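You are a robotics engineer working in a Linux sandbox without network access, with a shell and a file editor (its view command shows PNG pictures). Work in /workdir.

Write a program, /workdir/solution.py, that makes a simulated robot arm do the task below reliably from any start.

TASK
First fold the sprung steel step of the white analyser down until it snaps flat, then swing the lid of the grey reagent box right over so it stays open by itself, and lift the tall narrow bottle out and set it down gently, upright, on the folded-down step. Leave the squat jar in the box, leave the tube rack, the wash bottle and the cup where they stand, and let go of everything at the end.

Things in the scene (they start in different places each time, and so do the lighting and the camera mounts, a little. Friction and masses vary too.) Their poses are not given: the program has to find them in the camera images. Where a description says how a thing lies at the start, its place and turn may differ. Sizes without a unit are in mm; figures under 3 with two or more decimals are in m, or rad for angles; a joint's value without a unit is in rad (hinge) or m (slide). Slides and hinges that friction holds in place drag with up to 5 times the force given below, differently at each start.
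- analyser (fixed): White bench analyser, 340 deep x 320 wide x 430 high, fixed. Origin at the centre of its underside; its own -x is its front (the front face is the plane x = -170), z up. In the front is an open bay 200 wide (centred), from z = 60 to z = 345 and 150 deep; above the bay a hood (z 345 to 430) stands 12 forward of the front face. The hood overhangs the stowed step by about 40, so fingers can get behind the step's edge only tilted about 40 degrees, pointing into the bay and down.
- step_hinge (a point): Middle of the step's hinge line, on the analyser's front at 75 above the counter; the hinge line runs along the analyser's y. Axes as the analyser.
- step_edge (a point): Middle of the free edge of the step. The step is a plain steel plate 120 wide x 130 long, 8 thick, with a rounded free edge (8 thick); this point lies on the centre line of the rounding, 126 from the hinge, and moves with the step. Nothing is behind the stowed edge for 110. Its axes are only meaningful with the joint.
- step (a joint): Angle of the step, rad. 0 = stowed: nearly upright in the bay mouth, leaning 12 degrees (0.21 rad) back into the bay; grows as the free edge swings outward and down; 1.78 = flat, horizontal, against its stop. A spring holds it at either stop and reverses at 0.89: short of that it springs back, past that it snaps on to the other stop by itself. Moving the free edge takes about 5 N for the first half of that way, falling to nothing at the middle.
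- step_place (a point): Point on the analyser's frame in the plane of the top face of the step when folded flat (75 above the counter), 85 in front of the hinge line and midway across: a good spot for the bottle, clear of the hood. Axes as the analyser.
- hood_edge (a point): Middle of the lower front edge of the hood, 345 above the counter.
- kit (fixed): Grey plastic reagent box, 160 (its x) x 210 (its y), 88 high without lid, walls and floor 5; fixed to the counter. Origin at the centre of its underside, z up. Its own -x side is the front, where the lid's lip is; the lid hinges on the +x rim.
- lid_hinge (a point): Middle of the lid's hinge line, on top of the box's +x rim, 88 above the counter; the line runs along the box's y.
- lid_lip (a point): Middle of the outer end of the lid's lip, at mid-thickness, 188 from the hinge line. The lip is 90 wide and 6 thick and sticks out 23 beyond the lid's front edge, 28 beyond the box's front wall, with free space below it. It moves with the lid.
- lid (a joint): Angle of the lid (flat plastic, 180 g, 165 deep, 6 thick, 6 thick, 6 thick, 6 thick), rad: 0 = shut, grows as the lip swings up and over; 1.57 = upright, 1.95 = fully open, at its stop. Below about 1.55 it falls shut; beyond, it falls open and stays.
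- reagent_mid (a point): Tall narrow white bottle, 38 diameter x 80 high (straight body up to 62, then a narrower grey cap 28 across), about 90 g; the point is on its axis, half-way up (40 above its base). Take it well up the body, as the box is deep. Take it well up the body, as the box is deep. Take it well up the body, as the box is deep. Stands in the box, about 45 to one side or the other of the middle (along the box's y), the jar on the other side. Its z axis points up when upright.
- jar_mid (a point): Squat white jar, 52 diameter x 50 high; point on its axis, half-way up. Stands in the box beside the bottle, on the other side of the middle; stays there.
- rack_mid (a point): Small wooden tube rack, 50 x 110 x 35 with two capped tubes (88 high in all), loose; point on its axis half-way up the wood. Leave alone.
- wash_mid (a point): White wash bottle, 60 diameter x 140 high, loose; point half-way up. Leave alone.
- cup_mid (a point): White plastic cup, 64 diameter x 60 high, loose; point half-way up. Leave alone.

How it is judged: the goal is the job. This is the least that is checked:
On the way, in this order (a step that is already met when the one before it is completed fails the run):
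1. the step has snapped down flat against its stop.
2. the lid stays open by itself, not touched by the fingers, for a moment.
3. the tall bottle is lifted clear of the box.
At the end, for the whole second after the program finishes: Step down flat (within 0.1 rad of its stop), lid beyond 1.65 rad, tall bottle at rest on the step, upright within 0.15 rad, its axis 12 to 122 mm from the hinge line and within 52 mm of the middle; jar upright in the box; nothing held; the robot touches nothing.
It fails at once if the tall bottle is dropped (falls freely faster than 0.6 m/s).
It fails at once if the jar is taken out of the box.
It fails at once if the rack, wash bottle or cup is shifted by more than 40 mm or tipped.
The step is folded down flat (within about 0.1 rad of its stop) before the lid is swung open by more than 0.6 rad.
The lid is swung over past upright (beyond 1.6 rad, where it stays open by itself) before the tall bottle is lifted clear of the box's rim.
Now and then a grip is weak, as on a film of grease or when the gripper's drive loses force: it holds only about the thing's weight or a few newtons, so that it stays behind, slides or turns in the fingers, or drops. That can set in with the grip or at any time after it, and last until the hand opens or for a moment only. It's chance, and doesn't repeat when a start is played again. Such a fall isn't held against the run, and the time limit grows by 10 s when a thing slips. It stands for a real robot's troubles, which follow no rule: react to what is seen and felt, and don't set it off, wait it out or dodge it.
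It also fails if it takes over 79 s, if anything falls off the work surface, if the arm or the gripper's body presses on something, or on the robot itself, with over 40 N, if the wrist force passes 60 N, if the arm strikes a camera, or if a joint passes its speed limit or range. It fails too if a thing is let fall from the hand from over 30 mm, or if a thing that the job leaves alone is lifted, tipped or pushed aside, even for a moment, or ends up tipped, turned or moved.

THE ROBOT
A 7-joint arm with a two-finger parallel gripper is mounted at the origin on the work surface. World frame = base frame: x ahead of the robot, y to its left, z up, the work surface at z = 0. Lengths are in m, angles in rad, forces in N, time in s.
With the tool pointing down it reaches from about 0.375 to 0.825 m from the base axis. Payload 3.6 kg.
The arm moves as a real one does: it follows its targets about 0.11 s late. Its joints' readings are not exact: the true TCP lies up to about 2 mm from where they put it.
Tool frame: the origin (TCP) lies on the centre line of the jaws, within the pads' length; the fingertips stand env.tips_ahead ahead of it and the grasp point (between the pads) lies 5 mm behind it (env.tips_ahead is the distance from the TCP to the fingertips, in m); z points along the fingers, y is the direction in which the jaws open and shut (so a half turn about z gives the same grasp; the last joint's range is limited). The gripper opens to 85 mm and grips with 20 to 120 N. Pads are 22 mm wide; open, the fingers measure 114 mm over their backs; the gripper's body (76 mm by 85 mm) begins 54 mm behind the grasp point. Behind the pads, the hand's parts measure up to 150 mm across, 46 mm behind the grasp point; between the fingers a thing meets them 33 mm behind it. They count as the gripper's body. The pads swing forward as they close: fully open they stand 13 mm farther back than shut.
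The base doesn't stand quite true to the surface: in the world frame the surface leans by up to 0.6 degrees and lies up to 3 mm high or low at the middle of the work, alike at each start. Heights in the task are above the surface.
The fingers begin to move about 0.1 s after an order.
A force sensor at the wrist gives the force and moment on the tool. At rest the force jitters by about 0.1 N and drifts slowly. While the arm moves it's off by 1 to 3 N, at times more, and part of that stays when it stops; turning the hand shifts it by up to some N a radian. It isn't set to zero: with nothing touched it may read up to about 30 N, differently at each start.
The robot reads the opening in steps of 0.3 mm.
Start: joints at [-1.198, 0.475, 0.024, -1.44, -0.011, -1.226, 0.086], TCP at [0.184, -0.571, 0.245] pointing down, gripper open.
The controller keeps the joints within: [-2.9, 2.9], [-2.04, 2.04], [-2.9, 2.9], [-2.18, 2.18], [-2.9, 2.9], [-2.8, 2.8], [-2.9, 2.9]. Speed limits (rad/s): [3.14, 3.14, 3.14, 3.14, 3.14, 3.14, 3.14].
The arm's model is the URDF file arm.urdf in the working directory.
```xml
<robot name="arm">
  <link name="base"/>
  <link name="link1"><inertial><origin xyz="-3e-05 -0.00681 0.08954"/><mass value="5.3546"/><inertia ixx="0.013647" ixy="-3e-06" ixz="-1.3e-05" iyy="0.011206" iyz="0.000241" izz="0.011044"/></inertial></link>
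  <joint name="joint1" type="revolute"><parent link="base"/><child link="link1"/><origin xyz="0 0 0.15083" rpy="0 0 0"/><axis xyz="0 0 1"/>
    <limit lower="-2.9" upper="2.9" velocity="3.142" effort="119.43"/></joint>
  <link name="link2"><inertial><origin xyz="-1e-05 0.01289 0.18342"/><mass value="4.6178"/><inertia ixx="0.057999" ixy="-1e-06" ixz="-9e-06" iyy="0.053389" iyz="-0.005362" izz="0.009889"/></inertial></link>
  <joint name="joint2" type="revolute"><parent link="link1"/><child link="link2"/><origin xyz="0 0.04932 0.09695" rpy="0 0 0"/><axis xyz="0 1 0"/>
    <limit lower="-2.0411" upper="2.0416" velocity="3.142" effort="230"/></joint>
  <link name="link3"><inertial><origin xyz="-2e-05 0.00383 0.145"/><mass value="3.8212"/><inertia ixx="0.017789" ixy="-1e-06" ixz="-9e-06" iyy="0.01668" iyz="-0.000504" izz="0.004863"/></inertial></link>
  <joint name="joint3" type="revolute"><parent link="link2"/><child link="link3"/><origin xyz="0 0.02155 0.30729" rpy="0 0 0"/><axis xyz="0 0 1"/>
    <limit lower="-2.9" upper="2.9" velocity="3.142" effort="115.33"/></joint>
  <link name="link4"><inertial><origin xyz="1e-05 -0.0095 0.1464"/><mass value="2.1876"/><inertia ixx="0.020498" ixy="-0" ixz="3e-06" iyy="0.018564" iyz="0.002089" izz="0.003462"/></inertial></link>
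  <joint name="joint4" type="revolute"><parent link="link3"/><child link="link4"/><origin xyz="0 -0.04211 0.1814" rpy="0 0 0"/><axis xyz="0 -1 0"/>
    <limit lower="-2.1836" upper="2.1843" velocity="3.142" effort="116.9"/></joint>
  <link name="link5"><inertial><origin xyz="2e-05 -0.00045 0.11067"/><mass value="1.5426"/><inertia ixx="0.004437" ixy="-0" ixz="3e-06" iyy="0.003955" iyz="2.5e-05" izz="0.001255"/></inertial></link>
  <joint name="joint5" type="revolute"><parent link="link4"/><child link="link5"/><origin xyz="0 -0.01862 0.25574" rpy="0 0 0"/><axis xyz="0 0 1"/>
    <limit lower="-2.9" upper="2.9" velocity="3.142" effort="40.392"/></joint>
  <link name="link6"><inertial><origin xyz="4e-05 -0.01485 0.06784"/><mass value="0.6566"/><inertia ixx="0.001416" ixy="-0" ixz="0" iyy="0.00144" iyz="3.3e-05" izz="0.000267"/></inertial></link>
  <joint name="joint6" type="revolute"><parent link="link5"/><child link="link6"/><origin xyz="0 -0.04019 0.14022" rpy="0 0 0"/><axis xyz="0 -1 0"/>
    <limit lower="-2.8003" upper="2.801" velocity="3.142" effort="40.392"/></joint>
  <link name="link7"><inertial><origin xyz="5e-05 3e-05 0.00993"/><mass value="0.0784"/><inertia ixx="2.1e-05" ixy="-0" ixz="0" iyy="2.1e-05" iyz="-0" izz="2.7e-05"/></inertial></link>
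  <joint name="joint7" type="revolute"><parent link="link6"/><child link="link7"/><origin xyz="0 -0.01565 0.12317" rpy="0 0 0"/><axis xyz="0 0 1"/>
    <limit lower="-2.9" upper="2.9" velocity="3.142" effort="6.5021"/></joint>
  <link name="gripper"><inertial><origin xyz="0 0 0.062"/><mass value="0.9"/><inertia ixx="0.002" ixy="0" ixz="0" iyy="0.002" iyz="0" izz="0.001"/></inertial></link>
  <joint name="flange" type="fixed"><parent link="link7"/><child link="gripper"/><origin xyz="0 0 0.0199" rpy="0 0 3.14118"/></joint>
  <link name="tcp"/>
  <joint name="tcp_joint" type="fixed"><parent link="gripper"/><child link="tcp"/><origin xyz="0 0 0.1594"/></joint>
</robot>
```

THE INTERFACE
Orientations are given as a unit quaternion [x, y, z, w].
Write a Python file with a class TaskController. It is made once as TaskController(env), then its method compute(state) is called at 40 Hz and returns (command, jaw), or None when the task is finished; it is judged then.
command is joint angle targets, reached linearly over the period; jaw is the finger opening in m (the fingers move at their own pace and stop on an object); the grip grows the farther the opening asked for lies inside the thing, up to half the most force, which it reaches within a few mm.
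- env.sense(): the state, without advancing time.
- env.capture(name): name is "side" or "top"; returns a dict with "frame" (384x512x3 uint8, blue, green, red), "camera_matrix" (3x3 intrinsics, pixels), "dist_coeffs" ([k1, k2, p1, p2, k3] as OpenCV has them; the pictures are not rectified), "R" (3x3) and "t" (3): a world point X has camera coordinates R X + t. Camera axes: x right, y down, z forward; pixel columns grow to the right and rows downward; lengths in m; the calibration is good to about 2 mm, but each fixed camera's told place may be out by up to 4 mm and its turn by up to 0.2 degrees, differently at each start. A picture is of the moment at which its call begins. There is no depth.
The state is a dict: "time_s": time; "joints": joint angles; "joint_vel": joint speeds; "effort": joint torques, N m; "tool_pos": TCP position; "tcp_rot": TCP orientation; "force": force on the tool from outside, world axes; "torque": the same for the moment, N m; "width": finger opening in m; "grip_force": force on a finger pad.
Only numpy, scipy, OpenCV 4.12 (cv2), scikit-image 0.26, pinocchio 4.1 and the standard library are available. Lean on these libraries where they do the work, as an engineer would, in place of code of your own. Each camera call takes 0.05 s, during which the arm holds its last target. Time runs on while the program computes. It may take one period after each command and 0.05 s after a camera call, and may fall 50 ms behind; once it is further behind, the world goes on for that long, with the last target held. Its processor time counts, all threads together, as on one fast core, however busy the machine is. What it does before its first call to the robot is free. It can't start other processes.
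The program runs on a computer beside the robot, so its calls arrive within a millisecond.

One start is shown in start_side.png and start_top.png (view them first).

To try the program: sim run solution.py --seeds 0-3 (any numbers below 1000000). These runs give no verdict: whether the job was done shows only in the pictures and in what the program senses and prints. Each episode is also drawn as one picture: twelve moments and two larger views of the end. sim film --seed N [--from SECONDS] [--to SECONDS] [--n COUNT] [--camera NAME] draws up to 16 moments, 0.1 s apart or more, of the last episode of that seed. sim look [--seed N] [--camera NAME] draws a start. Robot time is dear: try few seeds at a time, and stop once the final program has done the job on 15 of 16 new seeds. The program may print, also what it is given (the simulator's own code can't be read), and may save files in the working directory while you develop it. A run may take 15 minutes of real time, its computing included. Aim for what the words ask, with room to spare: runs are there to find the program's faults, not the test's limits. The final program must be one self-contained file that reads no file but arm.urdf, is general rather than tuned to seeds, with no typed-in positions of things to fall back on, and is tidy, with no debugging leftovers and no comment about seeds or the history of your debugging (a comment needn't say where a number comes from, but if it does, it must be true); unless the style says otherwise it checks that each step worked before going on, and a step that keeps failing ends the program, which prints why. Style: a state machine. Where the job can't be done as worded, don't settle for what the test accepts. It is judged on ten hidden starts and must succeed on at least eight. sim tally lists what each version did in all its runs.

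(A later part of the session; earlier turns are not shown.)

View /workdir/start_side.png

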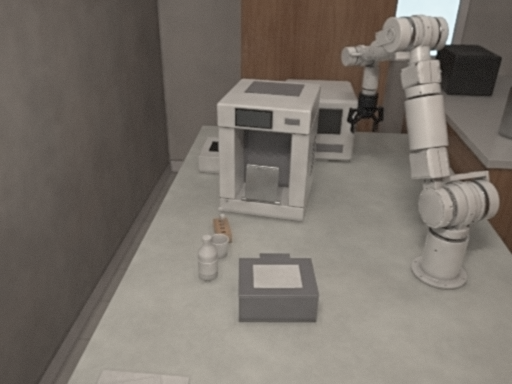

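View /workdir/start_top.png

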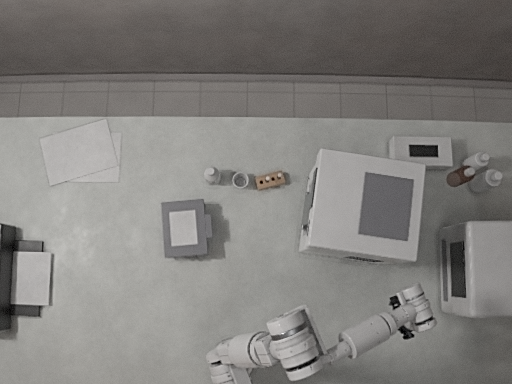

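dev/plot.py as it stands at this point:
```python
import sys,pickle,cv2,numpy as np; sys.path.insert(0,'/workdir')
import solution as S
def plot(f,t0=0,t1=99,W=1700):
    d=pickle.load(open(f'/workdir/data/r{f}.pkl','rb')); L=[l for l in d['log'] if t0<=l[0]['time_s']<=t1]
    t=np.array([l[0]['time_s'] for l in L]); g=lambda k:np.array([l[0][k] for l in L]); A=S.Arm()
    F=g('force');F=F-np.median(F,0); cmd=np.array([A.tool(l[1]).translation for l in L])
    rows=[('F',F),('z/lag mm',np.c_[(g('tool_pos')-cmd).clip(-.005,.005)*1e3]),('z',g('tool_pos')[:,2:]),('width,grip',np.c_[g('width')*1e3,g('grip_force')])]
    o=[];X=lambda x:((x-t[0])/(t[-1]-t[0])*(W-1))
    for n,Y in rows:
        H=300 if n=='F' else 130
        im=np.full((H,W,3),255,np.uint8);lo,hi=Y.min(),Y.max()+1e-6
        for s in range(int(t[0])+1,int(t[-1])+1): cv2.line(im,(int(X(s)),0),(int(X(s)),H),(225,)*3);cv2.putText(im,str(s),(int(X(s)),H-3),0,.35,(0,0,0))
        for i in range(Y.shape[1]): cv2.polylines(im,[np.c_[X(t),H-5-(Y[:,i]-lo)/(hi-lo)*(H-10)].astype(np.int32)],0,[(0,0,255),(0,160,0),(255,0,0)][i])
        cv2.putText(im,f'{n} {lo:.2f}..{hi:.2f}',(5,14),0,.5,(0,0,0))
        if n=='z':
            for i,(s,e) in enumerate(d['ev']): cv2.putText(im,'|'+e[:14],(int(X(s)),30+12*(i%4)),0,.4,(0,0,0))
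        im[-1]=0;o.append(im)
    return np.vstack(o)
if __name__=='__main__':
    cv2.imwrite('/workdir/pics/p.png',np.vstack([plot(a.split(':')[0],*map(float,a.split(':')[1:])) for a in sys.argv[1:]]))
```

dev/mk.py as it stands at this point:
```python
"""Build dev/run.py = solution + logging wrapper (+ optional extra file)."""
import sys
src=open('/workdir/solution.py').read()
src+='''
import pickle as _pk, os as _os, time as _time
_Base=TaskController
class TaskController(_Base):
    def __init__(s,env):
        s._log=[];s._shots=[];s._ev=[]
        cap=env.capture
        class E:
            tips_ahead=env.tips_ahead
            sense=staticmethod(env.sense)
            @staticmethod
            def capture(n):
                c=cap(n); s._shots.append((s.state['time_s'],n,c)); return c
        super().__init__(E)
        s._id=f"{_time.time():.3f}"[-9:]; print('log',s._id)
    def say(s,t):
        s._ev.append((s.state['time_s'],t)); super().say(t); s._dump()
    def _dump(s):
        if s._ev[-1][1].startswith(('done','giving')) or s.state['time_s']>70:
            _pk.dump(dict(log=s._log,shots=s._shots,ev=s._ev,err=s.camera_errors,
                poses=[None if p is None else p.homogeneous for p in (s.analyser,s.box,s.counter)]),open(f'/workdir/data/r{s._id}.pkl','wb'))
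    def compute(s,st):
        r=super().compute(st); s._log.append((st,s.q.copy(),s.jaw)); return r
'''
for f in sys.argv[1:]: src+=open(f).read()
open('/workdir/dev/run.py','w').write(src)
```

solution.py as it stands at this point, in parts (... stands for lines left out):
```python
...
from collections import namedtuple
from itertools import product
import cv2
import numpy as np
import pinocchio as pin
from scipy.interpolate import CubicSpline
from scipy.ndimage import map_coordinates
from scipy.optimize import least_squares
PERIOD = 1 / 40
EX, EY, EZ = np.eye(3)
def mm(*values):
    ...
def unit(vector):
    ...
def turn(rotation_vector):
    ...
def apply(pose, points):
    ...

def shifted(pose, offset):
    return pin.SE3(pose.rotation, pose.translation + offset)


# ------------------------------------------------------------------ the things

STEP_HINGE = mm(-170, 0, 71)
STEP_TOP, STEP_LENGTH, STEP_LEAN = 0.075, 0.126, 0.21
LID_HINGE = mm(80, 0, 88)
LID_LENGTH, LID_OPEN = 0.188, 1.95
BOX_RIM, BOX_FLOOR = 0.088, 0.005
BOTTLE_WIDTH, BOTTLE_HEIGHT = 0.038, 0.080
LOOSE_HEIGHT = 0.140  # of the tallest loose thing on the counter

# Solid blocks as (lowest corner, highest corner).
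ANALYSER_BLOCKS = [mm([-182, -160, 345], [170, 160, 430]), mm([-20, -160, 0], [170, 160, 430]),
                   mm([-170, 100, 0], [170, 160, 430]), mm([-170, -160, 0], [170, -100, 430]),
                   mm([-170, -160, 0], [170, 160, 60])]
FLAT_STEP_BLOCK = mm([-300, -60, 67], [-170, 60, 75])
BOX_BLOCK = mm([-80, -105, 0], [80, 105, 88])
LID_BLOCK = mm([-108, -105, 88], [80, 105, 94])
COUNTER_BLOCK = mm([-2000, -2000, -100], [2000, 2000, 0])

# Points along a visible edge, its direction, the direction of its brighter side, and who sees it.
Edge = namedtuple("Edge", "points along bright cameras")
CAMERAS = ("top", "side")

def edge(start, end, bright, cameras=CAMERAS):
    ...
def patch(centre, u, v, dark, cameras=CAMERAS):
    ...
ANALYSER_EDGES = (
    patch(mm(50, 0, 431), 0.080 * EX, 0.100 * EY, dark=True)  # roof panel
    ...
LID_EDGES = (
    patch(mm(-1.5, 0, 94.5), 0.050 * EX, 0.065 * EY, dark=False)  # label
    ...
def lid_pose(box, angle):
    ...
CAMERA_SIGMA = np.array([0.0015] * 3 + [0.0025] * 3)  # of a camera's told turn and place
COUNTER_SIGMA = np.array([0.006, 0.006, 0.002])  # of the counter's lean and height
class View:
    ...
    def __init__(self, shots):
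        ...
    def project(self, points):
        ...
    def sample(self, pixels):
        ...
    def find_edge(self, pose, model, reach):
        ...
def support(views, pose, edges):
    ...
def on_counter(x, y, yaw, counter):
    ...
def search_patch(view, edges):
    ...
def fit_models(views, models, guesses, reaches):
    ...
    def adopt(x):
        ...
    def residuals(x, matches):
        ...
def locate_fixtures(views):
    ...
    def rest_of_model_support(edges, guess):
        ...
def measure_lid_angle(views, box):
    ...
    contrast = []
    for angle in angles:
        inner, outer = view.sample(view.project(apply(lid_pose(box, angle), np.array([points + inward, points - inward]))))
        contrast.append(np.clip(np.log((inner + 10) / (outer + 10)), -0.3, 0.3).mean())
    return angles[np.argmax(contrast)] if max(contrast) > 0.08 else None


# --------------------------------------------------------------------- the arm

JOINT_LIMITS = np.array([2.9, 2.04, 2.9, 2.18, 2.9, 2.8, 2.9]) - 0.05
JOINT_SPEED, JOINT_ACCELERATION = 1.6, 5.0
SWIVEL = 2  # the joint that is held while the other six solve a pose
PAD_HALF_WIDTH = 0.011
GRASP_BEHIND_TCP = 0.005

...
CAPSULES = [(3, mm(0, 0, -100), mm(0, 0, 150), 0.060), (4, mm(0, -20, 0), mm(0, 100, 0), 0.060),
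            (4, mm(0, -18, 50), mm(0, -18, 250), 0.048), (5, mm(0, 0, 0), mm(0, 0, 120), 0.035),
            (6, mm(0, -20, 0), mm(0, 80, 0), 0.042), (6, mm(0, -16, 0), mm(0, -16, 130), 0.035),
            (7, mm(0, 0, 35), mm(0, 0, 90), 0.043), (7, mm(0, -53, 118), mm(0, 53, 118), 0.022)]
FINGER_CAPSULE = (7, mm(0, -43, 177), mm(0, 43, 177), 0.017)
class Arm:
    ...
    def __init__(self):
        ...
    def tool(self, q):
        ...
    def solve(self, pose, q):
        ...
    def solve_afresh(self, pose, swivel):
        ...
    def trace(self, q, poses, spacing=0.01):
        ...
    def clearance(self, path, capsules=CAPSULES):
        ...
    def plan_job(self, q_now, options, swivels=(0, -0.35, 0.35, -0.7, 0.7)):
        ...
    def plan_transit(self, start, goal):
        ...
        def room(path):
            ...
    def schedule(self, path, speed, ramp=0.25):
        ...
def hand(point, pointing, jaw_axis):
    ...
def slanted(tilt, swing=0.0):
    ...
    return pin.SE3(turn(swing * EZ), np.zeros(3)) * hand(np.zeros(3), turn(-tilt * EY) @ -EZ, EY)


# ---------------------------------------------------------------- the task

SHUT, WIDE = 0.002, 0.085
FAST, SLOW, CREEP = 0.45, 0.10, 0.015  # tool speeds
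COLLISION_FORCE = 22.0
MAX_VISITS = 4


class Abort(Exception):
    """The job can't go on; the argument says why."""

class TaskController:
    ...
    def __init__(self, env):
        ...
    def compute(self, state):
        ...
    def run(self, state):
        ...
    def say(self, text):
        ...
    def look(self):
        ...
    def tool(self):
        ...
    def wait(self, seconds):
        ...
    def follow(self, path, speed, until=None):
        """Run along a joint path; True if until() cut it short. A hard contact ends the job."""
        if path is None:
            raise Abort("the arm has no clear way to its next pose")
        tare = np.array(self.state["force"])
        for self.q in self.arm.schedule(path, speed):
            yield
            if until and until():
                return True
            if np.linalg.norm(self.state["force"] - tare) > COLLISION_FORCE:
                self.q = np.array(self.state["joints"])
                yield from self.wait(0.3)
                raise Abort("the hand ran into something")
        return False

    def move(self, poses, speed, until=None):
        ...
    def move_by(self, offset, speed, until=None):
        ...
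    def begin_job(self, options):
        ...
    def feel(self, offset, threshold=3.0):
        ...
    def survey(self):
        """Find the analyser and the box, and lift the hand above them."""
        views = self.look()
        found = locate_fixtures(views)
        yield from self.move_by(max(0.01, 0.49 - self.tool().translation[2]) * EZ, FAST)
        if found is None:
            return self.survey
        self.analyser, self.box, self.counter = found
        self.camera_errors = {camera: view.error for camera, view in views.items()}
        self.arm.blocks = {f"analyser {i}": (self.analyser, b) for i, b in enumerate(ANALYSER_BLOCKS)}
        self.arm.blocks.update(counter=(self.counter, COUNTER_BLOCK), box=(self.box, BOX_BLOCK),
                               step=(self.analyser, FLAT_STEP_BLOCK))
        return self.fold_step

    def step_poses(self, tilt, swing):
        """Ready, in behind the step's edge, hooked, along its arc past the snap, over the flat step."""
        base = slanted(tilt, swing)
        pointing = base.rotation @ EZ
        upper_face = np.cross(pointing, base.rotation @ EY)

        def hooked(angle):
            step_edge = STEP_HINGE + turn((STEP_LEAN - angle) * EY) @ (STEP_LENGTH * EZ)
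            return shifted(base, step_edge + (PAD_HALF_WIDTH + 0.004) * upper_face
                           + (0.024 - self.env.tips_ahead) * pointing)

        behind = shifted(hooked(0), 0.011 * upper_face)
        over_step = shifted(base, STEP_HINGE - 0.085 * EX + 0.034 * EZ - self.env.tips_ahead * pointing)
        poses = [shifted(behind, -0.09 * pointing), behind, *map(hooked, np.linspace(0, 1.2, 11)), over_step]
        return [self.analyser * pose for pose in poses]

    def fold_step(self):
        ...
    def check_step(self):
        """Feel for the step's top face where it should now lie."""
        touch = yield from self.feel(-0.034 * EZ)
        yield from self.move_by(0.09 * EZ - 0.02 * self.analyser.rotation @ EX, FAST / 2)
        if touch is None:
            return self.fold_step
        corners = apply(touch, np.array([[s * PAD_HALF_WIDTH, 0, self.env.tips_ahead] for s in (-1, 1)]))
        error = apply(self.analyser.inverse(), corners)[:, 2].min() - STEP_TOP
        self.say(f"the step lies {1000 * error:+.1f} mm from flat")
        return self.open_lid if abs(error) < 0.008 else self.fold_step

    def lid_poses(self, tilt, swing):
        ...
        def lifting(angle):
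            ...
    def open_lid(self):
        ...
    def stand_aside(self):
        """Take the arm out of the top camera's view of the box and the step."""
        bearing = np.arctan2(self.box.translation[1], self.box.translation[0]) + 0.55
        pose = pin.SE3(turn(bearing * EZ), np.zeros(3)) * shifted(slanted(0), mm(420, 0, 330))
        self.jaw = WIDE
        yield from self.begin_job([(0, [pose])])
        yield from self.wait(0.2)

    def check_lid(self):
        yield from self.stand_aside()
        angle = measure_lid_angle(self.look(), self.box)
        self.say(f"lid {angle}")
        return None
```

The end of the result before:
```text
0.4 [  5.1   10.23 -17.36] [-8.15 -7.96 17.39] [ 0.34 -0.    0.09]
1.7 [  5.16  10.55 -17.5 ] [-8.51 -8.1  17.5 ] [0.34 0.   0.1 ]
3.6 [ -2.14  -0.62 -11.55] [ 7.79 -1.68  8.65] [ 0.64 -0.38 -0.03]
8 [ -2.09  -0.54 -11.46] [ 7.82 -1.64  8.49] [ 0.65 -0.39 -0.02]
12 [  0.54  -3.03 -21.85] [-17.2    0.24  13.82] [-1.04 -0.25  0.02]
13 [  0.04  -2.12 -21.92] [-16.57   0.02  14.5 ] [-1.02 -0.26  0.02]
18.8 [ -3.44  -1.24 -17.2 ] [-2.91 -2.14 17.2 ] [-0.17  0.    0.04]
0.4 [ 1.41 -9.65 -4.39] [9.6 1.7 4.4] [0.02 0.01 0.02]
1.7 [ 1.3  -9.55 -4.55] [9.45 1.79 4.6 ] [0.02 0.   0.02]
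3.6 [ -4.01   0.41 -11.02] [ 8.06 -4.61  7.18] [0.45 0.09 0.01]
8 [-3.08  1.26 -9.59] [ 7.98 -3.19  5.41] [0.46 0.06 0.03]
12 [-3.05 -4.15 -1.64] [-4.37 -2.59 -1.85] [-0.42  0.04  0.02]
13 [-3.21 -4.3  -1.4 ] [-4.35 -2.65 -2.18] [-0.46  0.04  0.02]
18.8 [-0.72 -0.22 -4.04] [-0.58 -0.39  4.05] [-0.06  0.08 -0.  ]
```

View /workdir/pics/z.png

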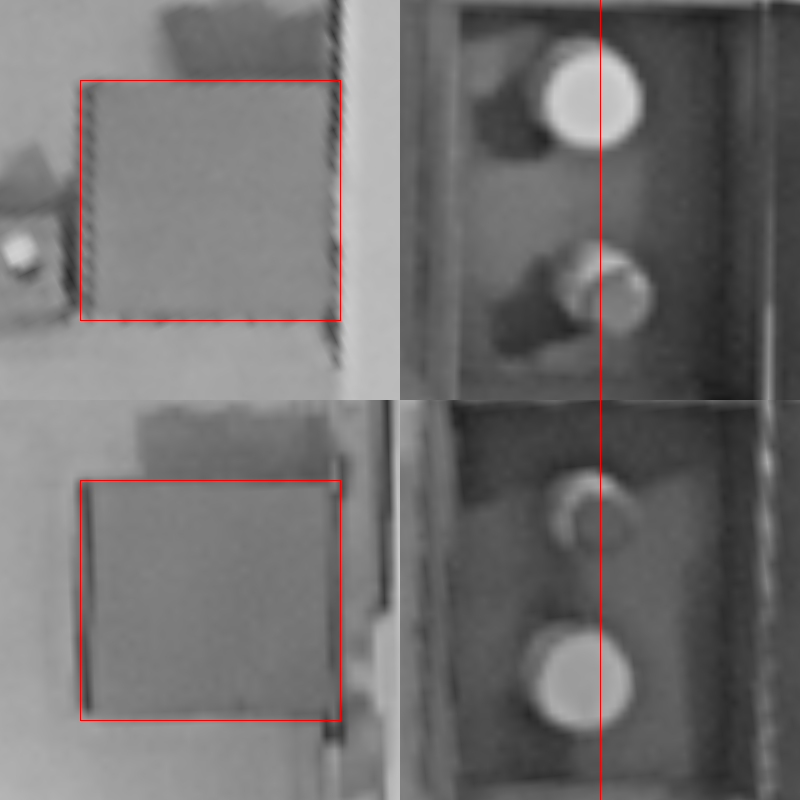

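```bash
cd /workdir; python3 - <<'E'
s=open('solution.py').read()
def rep(a,b):
    global s
    assert s.count(a)==1,a
    s=s.replace(a,b)
rep("STEP_HINGE = mm(-170, 0, 71)","STEP_HINGE = mm(-172, 0, 71)")
rep("BOX_BLOCK = mm([-80, -105, 0], [80, 105, 88])\n","""BOX_BLOCKS = [mm([-80, -105, 0], [-75, 105, 88]), mm([75, -105, 0], [80, 105, 88]),
              mm([-80, -105, 0], [80, -100, 88]), mm([-80, 100, 0], [80, 105, 88])]
""")
rep("""        self.arm.blocks.update(counter=(self.counter, COUNTER_BLOCK), box=(self.box, BOX_BLOCK),
                               step=(self.analyser, FLAT_STEP_BLOCK))
""","""        self.arm.blocks.update({f"box {i}": (self.box, b) for i, b in enumerate(BOX_BLOCKS)})
        self.arm.blocks.update(counter=(self.counter, COUNTER_BLOCK), step=(self.analyser, FLAT_STEP_BLOCK))
""")
rep("""            return shifted(base, step_edge + (PAD_HALF_WIDTH + 0.004) * upper_face
                           + (0.024 - self.env.tips_ahead) * pointing)

        behind = shifted(hooked(0), 0.011 * upper_face)
        over_step = shifted(base, STEP_HINGE - 0.085 * EX + 0.034 * EZ - self.env.tips_ahead * pointing)
""","""            # The fingers slide out as they pull, so that friction helps them and can't wedge the step.
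            overlap = np.interp(angle, [-0.2, 0.7], [0.037, 0.017])
            return shifted(base, step_edge + (PAD_HALF_WIDTH + 0.004) * upper_face
                           + (overlap - self.env.tips_ahead) * pointing)

        behind = shifted(hooked(-0.1), 0.006 * upper_face)
        over_step = shifted(base, STEP_HINGE - 0.065 * EX + 0.030 * EZ - self.env.tips_ahead * pointing)
""")
rep("-0.09 * pointing","-0.10 * pointing")
rep("self.feel(-0.034 * EZ)","self.feel(-0.030 * EZ)")
rep("""            if np.linalg.norm(self.state["force"] - tare) > COLLISION_FORCE:
""","""            tare += 0.04 * (self.state["force"] - tare)  # the sensor's offset shifts as the hand turns
            if np.linalg.norm(self.state["force"] - tare) > COLLISION_FORCE:
""")
rep("""# --------------------------------------------------------------------- the arm
""",'''def find_in_box(view, box):
    """Base of the bottle standing in the open box, in the box's frame, and how well it matches."""
    shoulder = BOX_FLOOR + 0.062
    xs, ys = np.arange(-80, 81) / 1000, np.arange(-105, 106) / 1000
    plane = np.stack(np.broadcast_arrays(xs, ys[:, None], shoulder), axis=-1)
    image = np.log(view.sample(view.project(apply(box, plane))) + 10)
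    eye = (box.inverse() * view.pose.inverse()).translation
    parallax = -eye[:2] / (eye[2] - shoulder)

    def match(discs, half):
        grid = np.stack(np.meshgrid(*[np.arange(-half, half + 1)] * 2), axis=-1)
        template = np.zeros(grid.shape[:2], np.float32)
        for height, radius, shade in discs:
            template[np.linalg.norm(grid - (height - 62) * parallax, axis=-1) <= radius] = shade
        score = cv2.matchTemplate(image, cv2.GaussianBlur(template, (0, 0), 2), cv2.TM_CCOEFF_NORMED)
        return np.pad(score, half, constant_values=-1)

    jar_score = match([(50, 26, 1)], 32)
    jar = plane[np.unravel_index(jar_score.argmax(), jar_score.shape)]
    score = match([*[(h, 19, 0.5) for h in range(0, 62, 10)], (62, 19, 1), (64, 14, 0.3), (80, 14, 0.4)], 26)
    score[np.linalg.norm(plane - jar, axis=-1) < 0.044] = -1
    x, y, _ = plane[np.unravel_index(score.argmax(), score.shape)]
    print('jar', jar, jar_score.max())
    return np.array([x, y, BOX_FLOOR]), score.max()


# --------------------------------------------------------------------- the arm
''')
a=s.index("    def check_lid")
s=s[:a]+'''    def check_lid(self):
        """See that the lid has stayed open."""
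        yield from self.stand_aside()
        self.views = self.look()
        angle = measure_lid_angle(self.views, self.box)
        self.say(f"lid {angle}")
        return self.grasp if angle is not None and angle > 1.7 else self.open_lid

    def grasp(self):
        base, score = find_in_box(self.views["top"], self.box)
        self.say(f"bottle {base} {score:.2f}")
        point = base + (GRIP_HEIGHT - GRASP_BEHIND_TCP) * EZ
        self.jaw = 0.068
        poses = yield from self.begin_job(
            [(abs(swing), [self.box * shifted(slanted(0, np.pi / 2 + swing), point + up * EZ) for up in (0.11, 0)])
             for swing in (0, 0.3, -0.3)])
        yield from self.move(poses[1:], 1.5 * SLOW)
        yield from self.wait(0.2)
        self.jaw = 0.015
        yield from self.wait(0.7)
        self.say(f"grip {self.state['width']:.4f} {self.state['grip_force']:.1f}")
        return self.carry

    def carry(self):
        yield from self.move_by(0.125 * EZ, 1.5 * SLOW)
        now = self.arm.tool(self.q)
        spot = STEP_HINGE * EX - 0.080 * EX + (STEP_TOP + GRIP_HEIGHT - GRASP_BEHIND_TCP + 0.035) * EZ
        goal = min((self.analyser * shifted(slanted(0, swing), spot) for swing in (np.pi / 2, -np.pi / 2)),
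                   key=lambda pose: np.linalg.norm(pin.log3(pose.rotation.T @ now.rotation)))
        via = shifted(goal, self.analyser.rotation @ mm(-60, -110, 15))
        self.say(f"gap {self.arm.clearance(self.arm.trace(self.q, [via, goal])).min():.3f}")
        yield from self.move([via], FAST / 2)
        yield from self.move([goal], 1.5 * SLOW)
        return self.set_down

    def set_down(self):
        touch = yield from self.feel(-0.045 * EZ, 2.5)
        self.say(f"touch {None if touch is None else (self.analyser.inverse() * touch).translation} {self.state['width']:.4f}")
        yield from self.wait(0.2)
        self.jaw = 0.068
        yield from self.wait(0.6)
        yield from self.move_by(0.07 * EZ, SLOW)
        yield from self.move_by(-0.05 * self.analyser.rotation @ EX, FAST / 2)
        yield from self.stand_aside()
        self.look()
        return None
'''
rep("COLLISION_FORCE = 22.0","GRIP_HEIGHT = 0.053  # of the grasp point above the bottle's base\nCOLLISION_FORCE = 22.0")
open('solution.py','w').write(s)
E
python3 dev/mk.py; time sim run dev/run.py --seeds 0-3
```

```text
seed 0: ran (35.56 s, 0.58 s of it while the program computed)
  peaks (forces smoothed over 0.04 s; joint_speed as a share of its limit): {'wrist_N': 8.55, 'joint_speed': 0.52}
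  printed:
    log 24478.648
      0.0 s  survey
      1.9 s  fold_step
      8.0 s  check_step
     10.5 s  the step lies +0.1 mm from flat
     10.5 s  open_lid
     17.4 s  check_lid
     19.4 s  lid 1.94
     19.4 s  grasp
    jar [-0.002  0.049  0.067] 0.94059956
     19.4 s  bottle [ 0.007 -0.047  0.005] 0.83
     22.9 s  grip 0.0364 60.8
     22.9 s  carry
     24.0 s  gap 0.030
     27.2 s  set_down
     30.0 s  touch [-2.51722230e-01  1.17317634e-04  1.24351774e-01] 0.0364
     34.1 s  done
seed 1: ran (35.02 s, 0.24 s of it while the program computed)
  peaks (forces smoothed over 0.04 s; joint_speed as a share of its limit): {'wrist_N': 13.84, 'joint_speed': 0.54}
  printed:
    log 24479.136
      0.0 s  survey
      1.6 s  fold_step
      7.8 s  check_step
     10.4 s  the step lies -1.0 mm from flat
     10.4 s  open_lid
     17.3 s  check_lid
     19.2 s  lid 1.96
     19.2 s  grasp
    jar [-0.007 -0.041  0.067] 0.91361195
     19.2 s  bottle [-0.001  0.042  0.005] 0.59
     22.4 s  grip 0.0364 60.9
     22.4 s  carry
     23.5 s  gap 0.030
     26.7 s  set_down
     29.5 s  touch [-2.51681610e-01 -1.46179277e-04  1.24011417e-01] 0.0364
     33.5 s  done
seed 2: ran (35.23 s, 0.23 s of it while the program computed)
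  peaks (forces smoothed over 0.04 s; joint_speed as a share of its limit): {'wrist_N': 8.69, 'joint_speed': 0.52}
  printed:
    log 24478.648
      0.0 s  survey
      1.5 s  fold_step
      7.7 s  check_step
     10.3 s  the step lies -1.5 mm from flat
     10.3 s  open_lid
     17.3 s  check_lid
     19.1 s  lid 1.94
     19.1 s  grasp
    jar [-0.008  0.045  0.067] 0.9522502
     19.1 s  bottle [-0.002 -0.045  0.005] 0.66
     22.4 s  grip 0.0364 60.9
     22.4 s  carry
     23.5 s  gap 0.030
     26.8 s  set_down
     29.7 s  touch [-2.51720173e-01 -1.72992868e-04  1.23288588e-01] 0.0364
     33.7 s  done
seed 3: ran (35.06 s, 0.21 s of it while the program computed)
  peaks (forces smoothed over 0.04 s; joint_speed as a share of its limit): {'wrist_N': 10.07, 'joint_speed': 0.54}
  printed:
    log 24478.746
      0.0 s  survey
      1.5 s  fold_step
      7.6 s  check_step
     10.2 s  the step lies -2.3 mm from flat
     10.2 s  open_lid
     17.4 s  check_lid
     19.0 s  lid 1.95
     19.0 s  grasp
    jar [0.001 0.041 0.067] 0.9459173
     19.0 s  bottle [ 0.002 -0.047  0.005] 0.72
     22.3 s  grip 0.0364 60.8
     22.3 s  carry
     23.5 s  gap 0.030
     26.6 s  set_down
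     29.5 s  touch [-0.25173578 -0.00030427  0.12250203] 0.0364
     33.6 s  done
seed 0 drawn, picture: /workdir/pics/film_22_0.png
seed 1 drawn, picture: /workdir/pics/film_22_1.png
seed 2 drawn, picture: /workdir/pics/film_22_2.png
seed 3 drawn, picture: /workdir/pics/film_22_3.png
4 run

real	1m19.894s
user	0m0.063s
sys	0m0.013s
```

View /workdir/pics/film_22_0.png

```bash
cd /workdir; sed -i 's|s._id=f"{_time.time():.3f}"\[-9:\]|s._id=_os.urandom(3).hex()|' dev/mk.py; python3 dev/plot.py 24479.136 24478.746
```

View /workdir/pics/p.png

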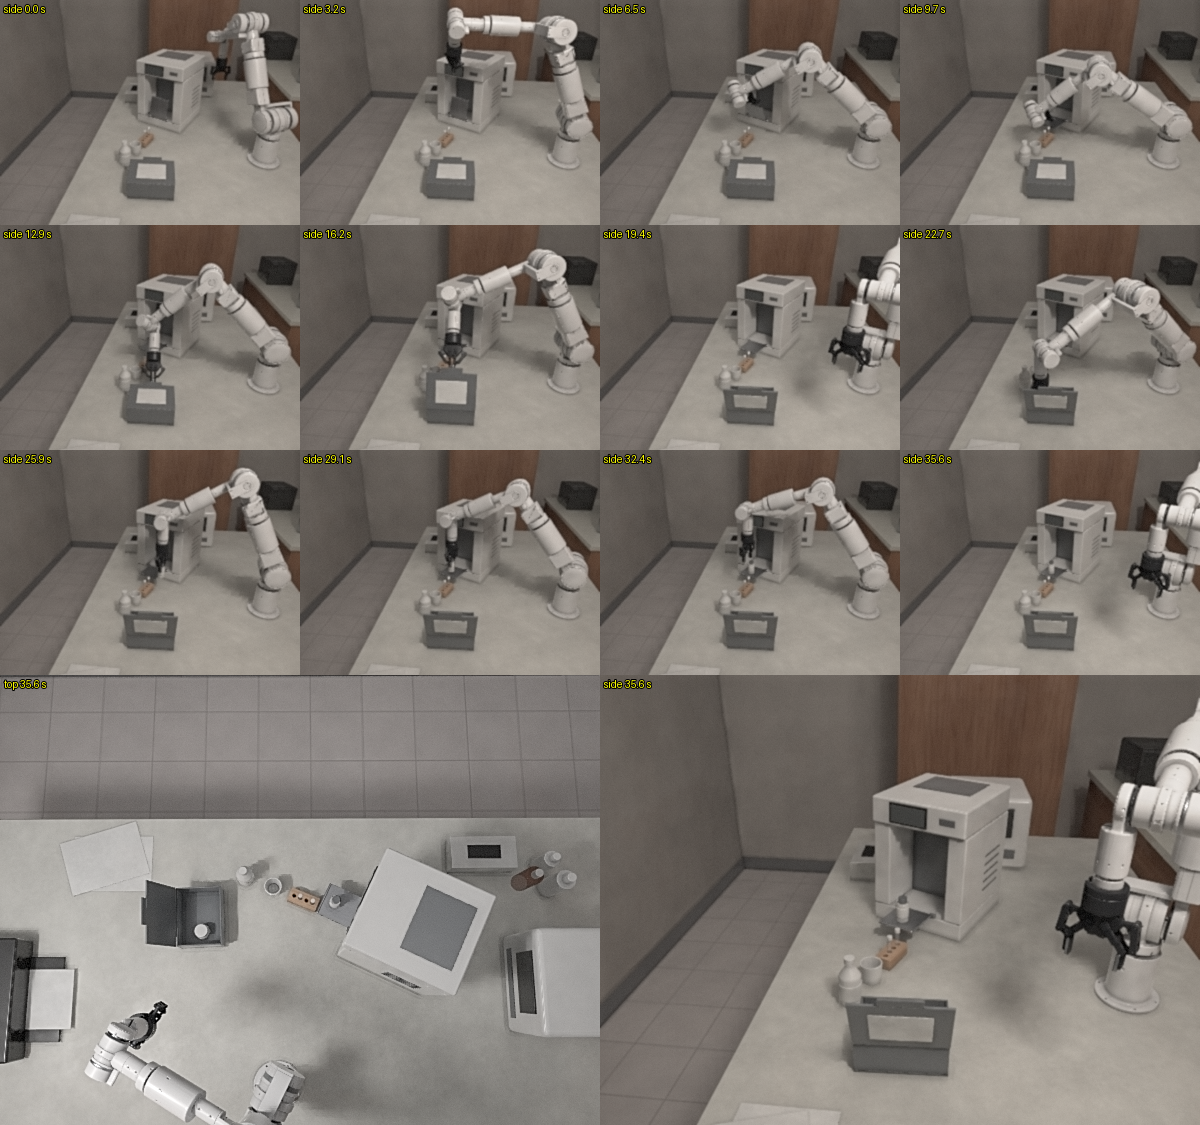

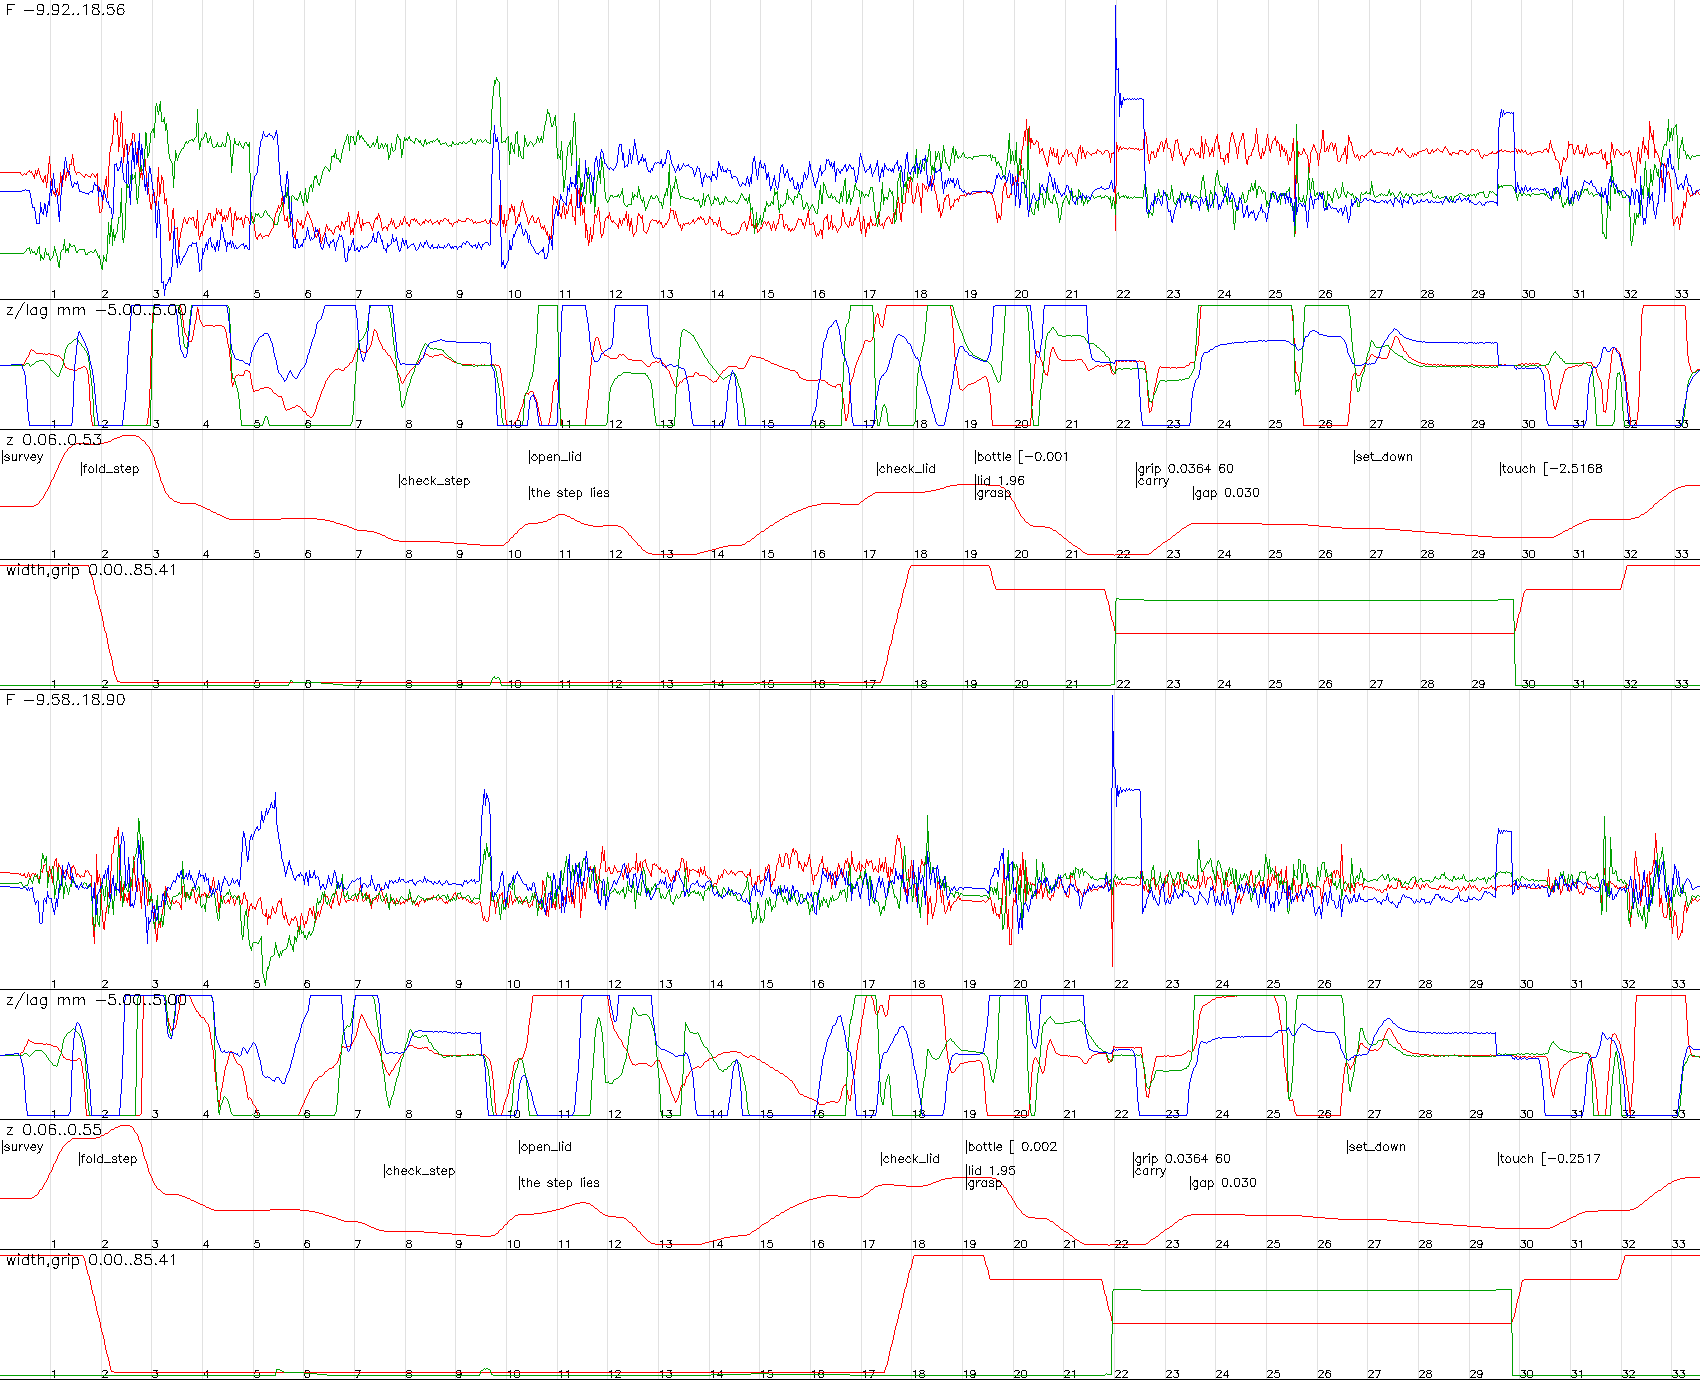

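```bash
cd /workdir; cat > dev/inj1.py <<'E'

_B2=TaskController
class TaskController(_B2):
    def carry(s):
        rng=np.random.default_rng(); t0=s.state['time_s']; T=rng.uniform(.6,4.2)
        g=super().carry()
        for _ in g:
            if s.state['time_s']-t0>T: s.jaw=.041 if s.state['time_s']-t0<T+.3 else .015
            if s.state['width']<.022: break
            yield
        s.say(f"dropped at {T:.2f} {s.tool().translation}")
        yield from s.wait(.5)
        yield from s.move_by(.08*EZ,.2)
        yield from s.stand_aside(); s.look()
        return None
E
sed -i 's/mm(-60, -110, 15)/mm(-25, -115, 10)/' solution.py
python3 dev/mk.py dev/inj1.py; time sim run dev/run.py --seeds 4-11 | grep -v -e printed -e drawn -e ' s  [a-z_]*$'
```

```text
seed 4: ran (28.27 s, 0.32 s of it while the program computed)
  peaks (forces smoothed over 0.04 s; joint_speed as a share of its limit): {'wrist_N': 9.42, 'joint_speed': 0.54}
    log a8063c
     10.2 s  the step lies +0.6 mm from flat
     19.2 s  lid 1.95
    jar [-0.009 -0.039  0.067] 0.9282268
     19.2 s  bottle [0.004 0.045 0.005] 0.82
     22.3 s  grip 0.0364 61.0
     23.5 s  gap 0.028
     24.2 s  dropped at 1.31 [0.52607349 0.10636073 0.1774782 ]
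seed 5: ran (29.47 s, 0.28 s of it while the program computed)
  peaks (forces smoothed over 0.04 s; joint_speed as a share of its limit): {'wrist_N': 9.72, 'joint_speed': 0.53}
    log 831362
     10.2 s  the step lies +0.1 mm from flat
     19.2 s  lid 1.94
    jar [-0.011  0.049  0.067] 0.9151902
     19.2 s  bottle [ 0.    -0.038  0.005] 0.61
     22.6 s  grip 0.0364 60.8
     23.8 s  gap 0.028
     25.2 s  dropped at 1.95 [ 0.49933637 -0.07257388  0.17325104]
seed 6: ran (28.09 s, 0.52 s of it while the program computed)
  peaks (forces smoothed over 0.04 s; joint_speed as a share of its limit): {'wrist_N': 9.05, 'joint_speed': 0.53}
    log 35bebb
     10.6 s  the step lies -2.5 mm from flat
     19.5 s  lid 1.95
    jar [0.    0.042 0.067] 0.92796856
     19.5 s  bottle [-0.013 -0.04   0.005] 0.80
     22.8 s  grip 0.0364 61.0
     23.9 s  gap 0.028
     24.1 s  dropped at 0.72 [0.60991908 0.24144629 0.1816233 ]
seed 7: ran (20.89 s, 0.34 s of it while the program computed)
  peaks (forces smoothed over 0.04 s; joint_speed as a share of its limit): {'wrist_N': 9.91, 'joint_speed': 0.59}
    log dc619c
     10.2 s  the step lies -1.3 mm from flat
     19.3 s  lid 1.95
    jar [-0.008 -0.045  0.067] 0.94361144
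     19.3 s  bottle [ 0.042 -0.011  0.005] 0.73
     19.3 s  giving up: no pose for the next step is both in reach and clear
seed 8: ran (31.09 s, 0.39 s of it while the program computed)
  peaks (forces smoothed over 0.04 s; joint_speed as a share of its limit): {'wrist_N': 10.13, 'joint_speed': 0.55}
    log 8f60c4
     10.5 s  the step lies -3.1 mm from flat
     19.4 s  lid 1.84
    jar [-0.012  0.045  0.067] 0.96494406
     19.4 s  bottle [-0.01  -0.046  0.005] 0.83
     22.7 s  grip 0.0364 61.1
     23.9 s  gap 0.028
     26.8 s  dropped at 3.45 [ 0.51298086 -0.1655995   0.16131324]
seed 9: ran (20.88 s, 0.41 s of it while the program computed)
  peaks (forces smoothed over 0.04 s; joint_speed as a share of its limit): {'wrist_N': 13.46, 'joint_speed': 0.53}
    log bde154
     10.3 s  the step lies +0.1 mm from flat
     19.4 s  lid 1.94
    jar [-0.012  0.045  0.067] 0.9107539
     19.4 s  bottle [ 0.037 -0.063  0.005] 0.69
     19.4 s  giving up: no pose for the next step is both in reach and clear
seed 10: ran (21.11 s, 0.58 s of it while the program computed)
  peaks (forces smoothed over 0.04 s; joint_speed as a share of its limit): {'wrist_N': 11.12, 'joint_speed': 0.55}
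    log 7e47ce
     10.5 s  the step lies +0.1 mm from flat
     19.6 s  lid 1.94
    jar [-0.002 -0.042  0.067] 0.9477457
     19.6 s  bottle [0.016 0.011 0.005] 0.65
     19.6 s  giving up: no pose for the next step is both in reach and clear
seed 11: ran (30.7 s, 0.25 s of it while the program computed)
  peaks (forces smoothed over 0.04 s; joint_speed as a share of its limit): {'wrist_N': 9.98, 'joint_speed': 0.53}
    log d77c98
     10.2 s  the step lies -0.5 mm from flat
     19.1 s  lid 1.95
    jar [-0.004 -0.043  0.067] 0.8807284
     19.1 s  bottle [0.004 0.047 0.005] 0.84
     22.4 s  grip 0.0364 61.1
     23.5 s  gap 0.028
     26.2 s  dropped at 3.30 [ 0.50580111 -0.20808707  0.16844073]
8 run

real	3m2.716s
user	0m0.068s
sys	0m0.013s
```

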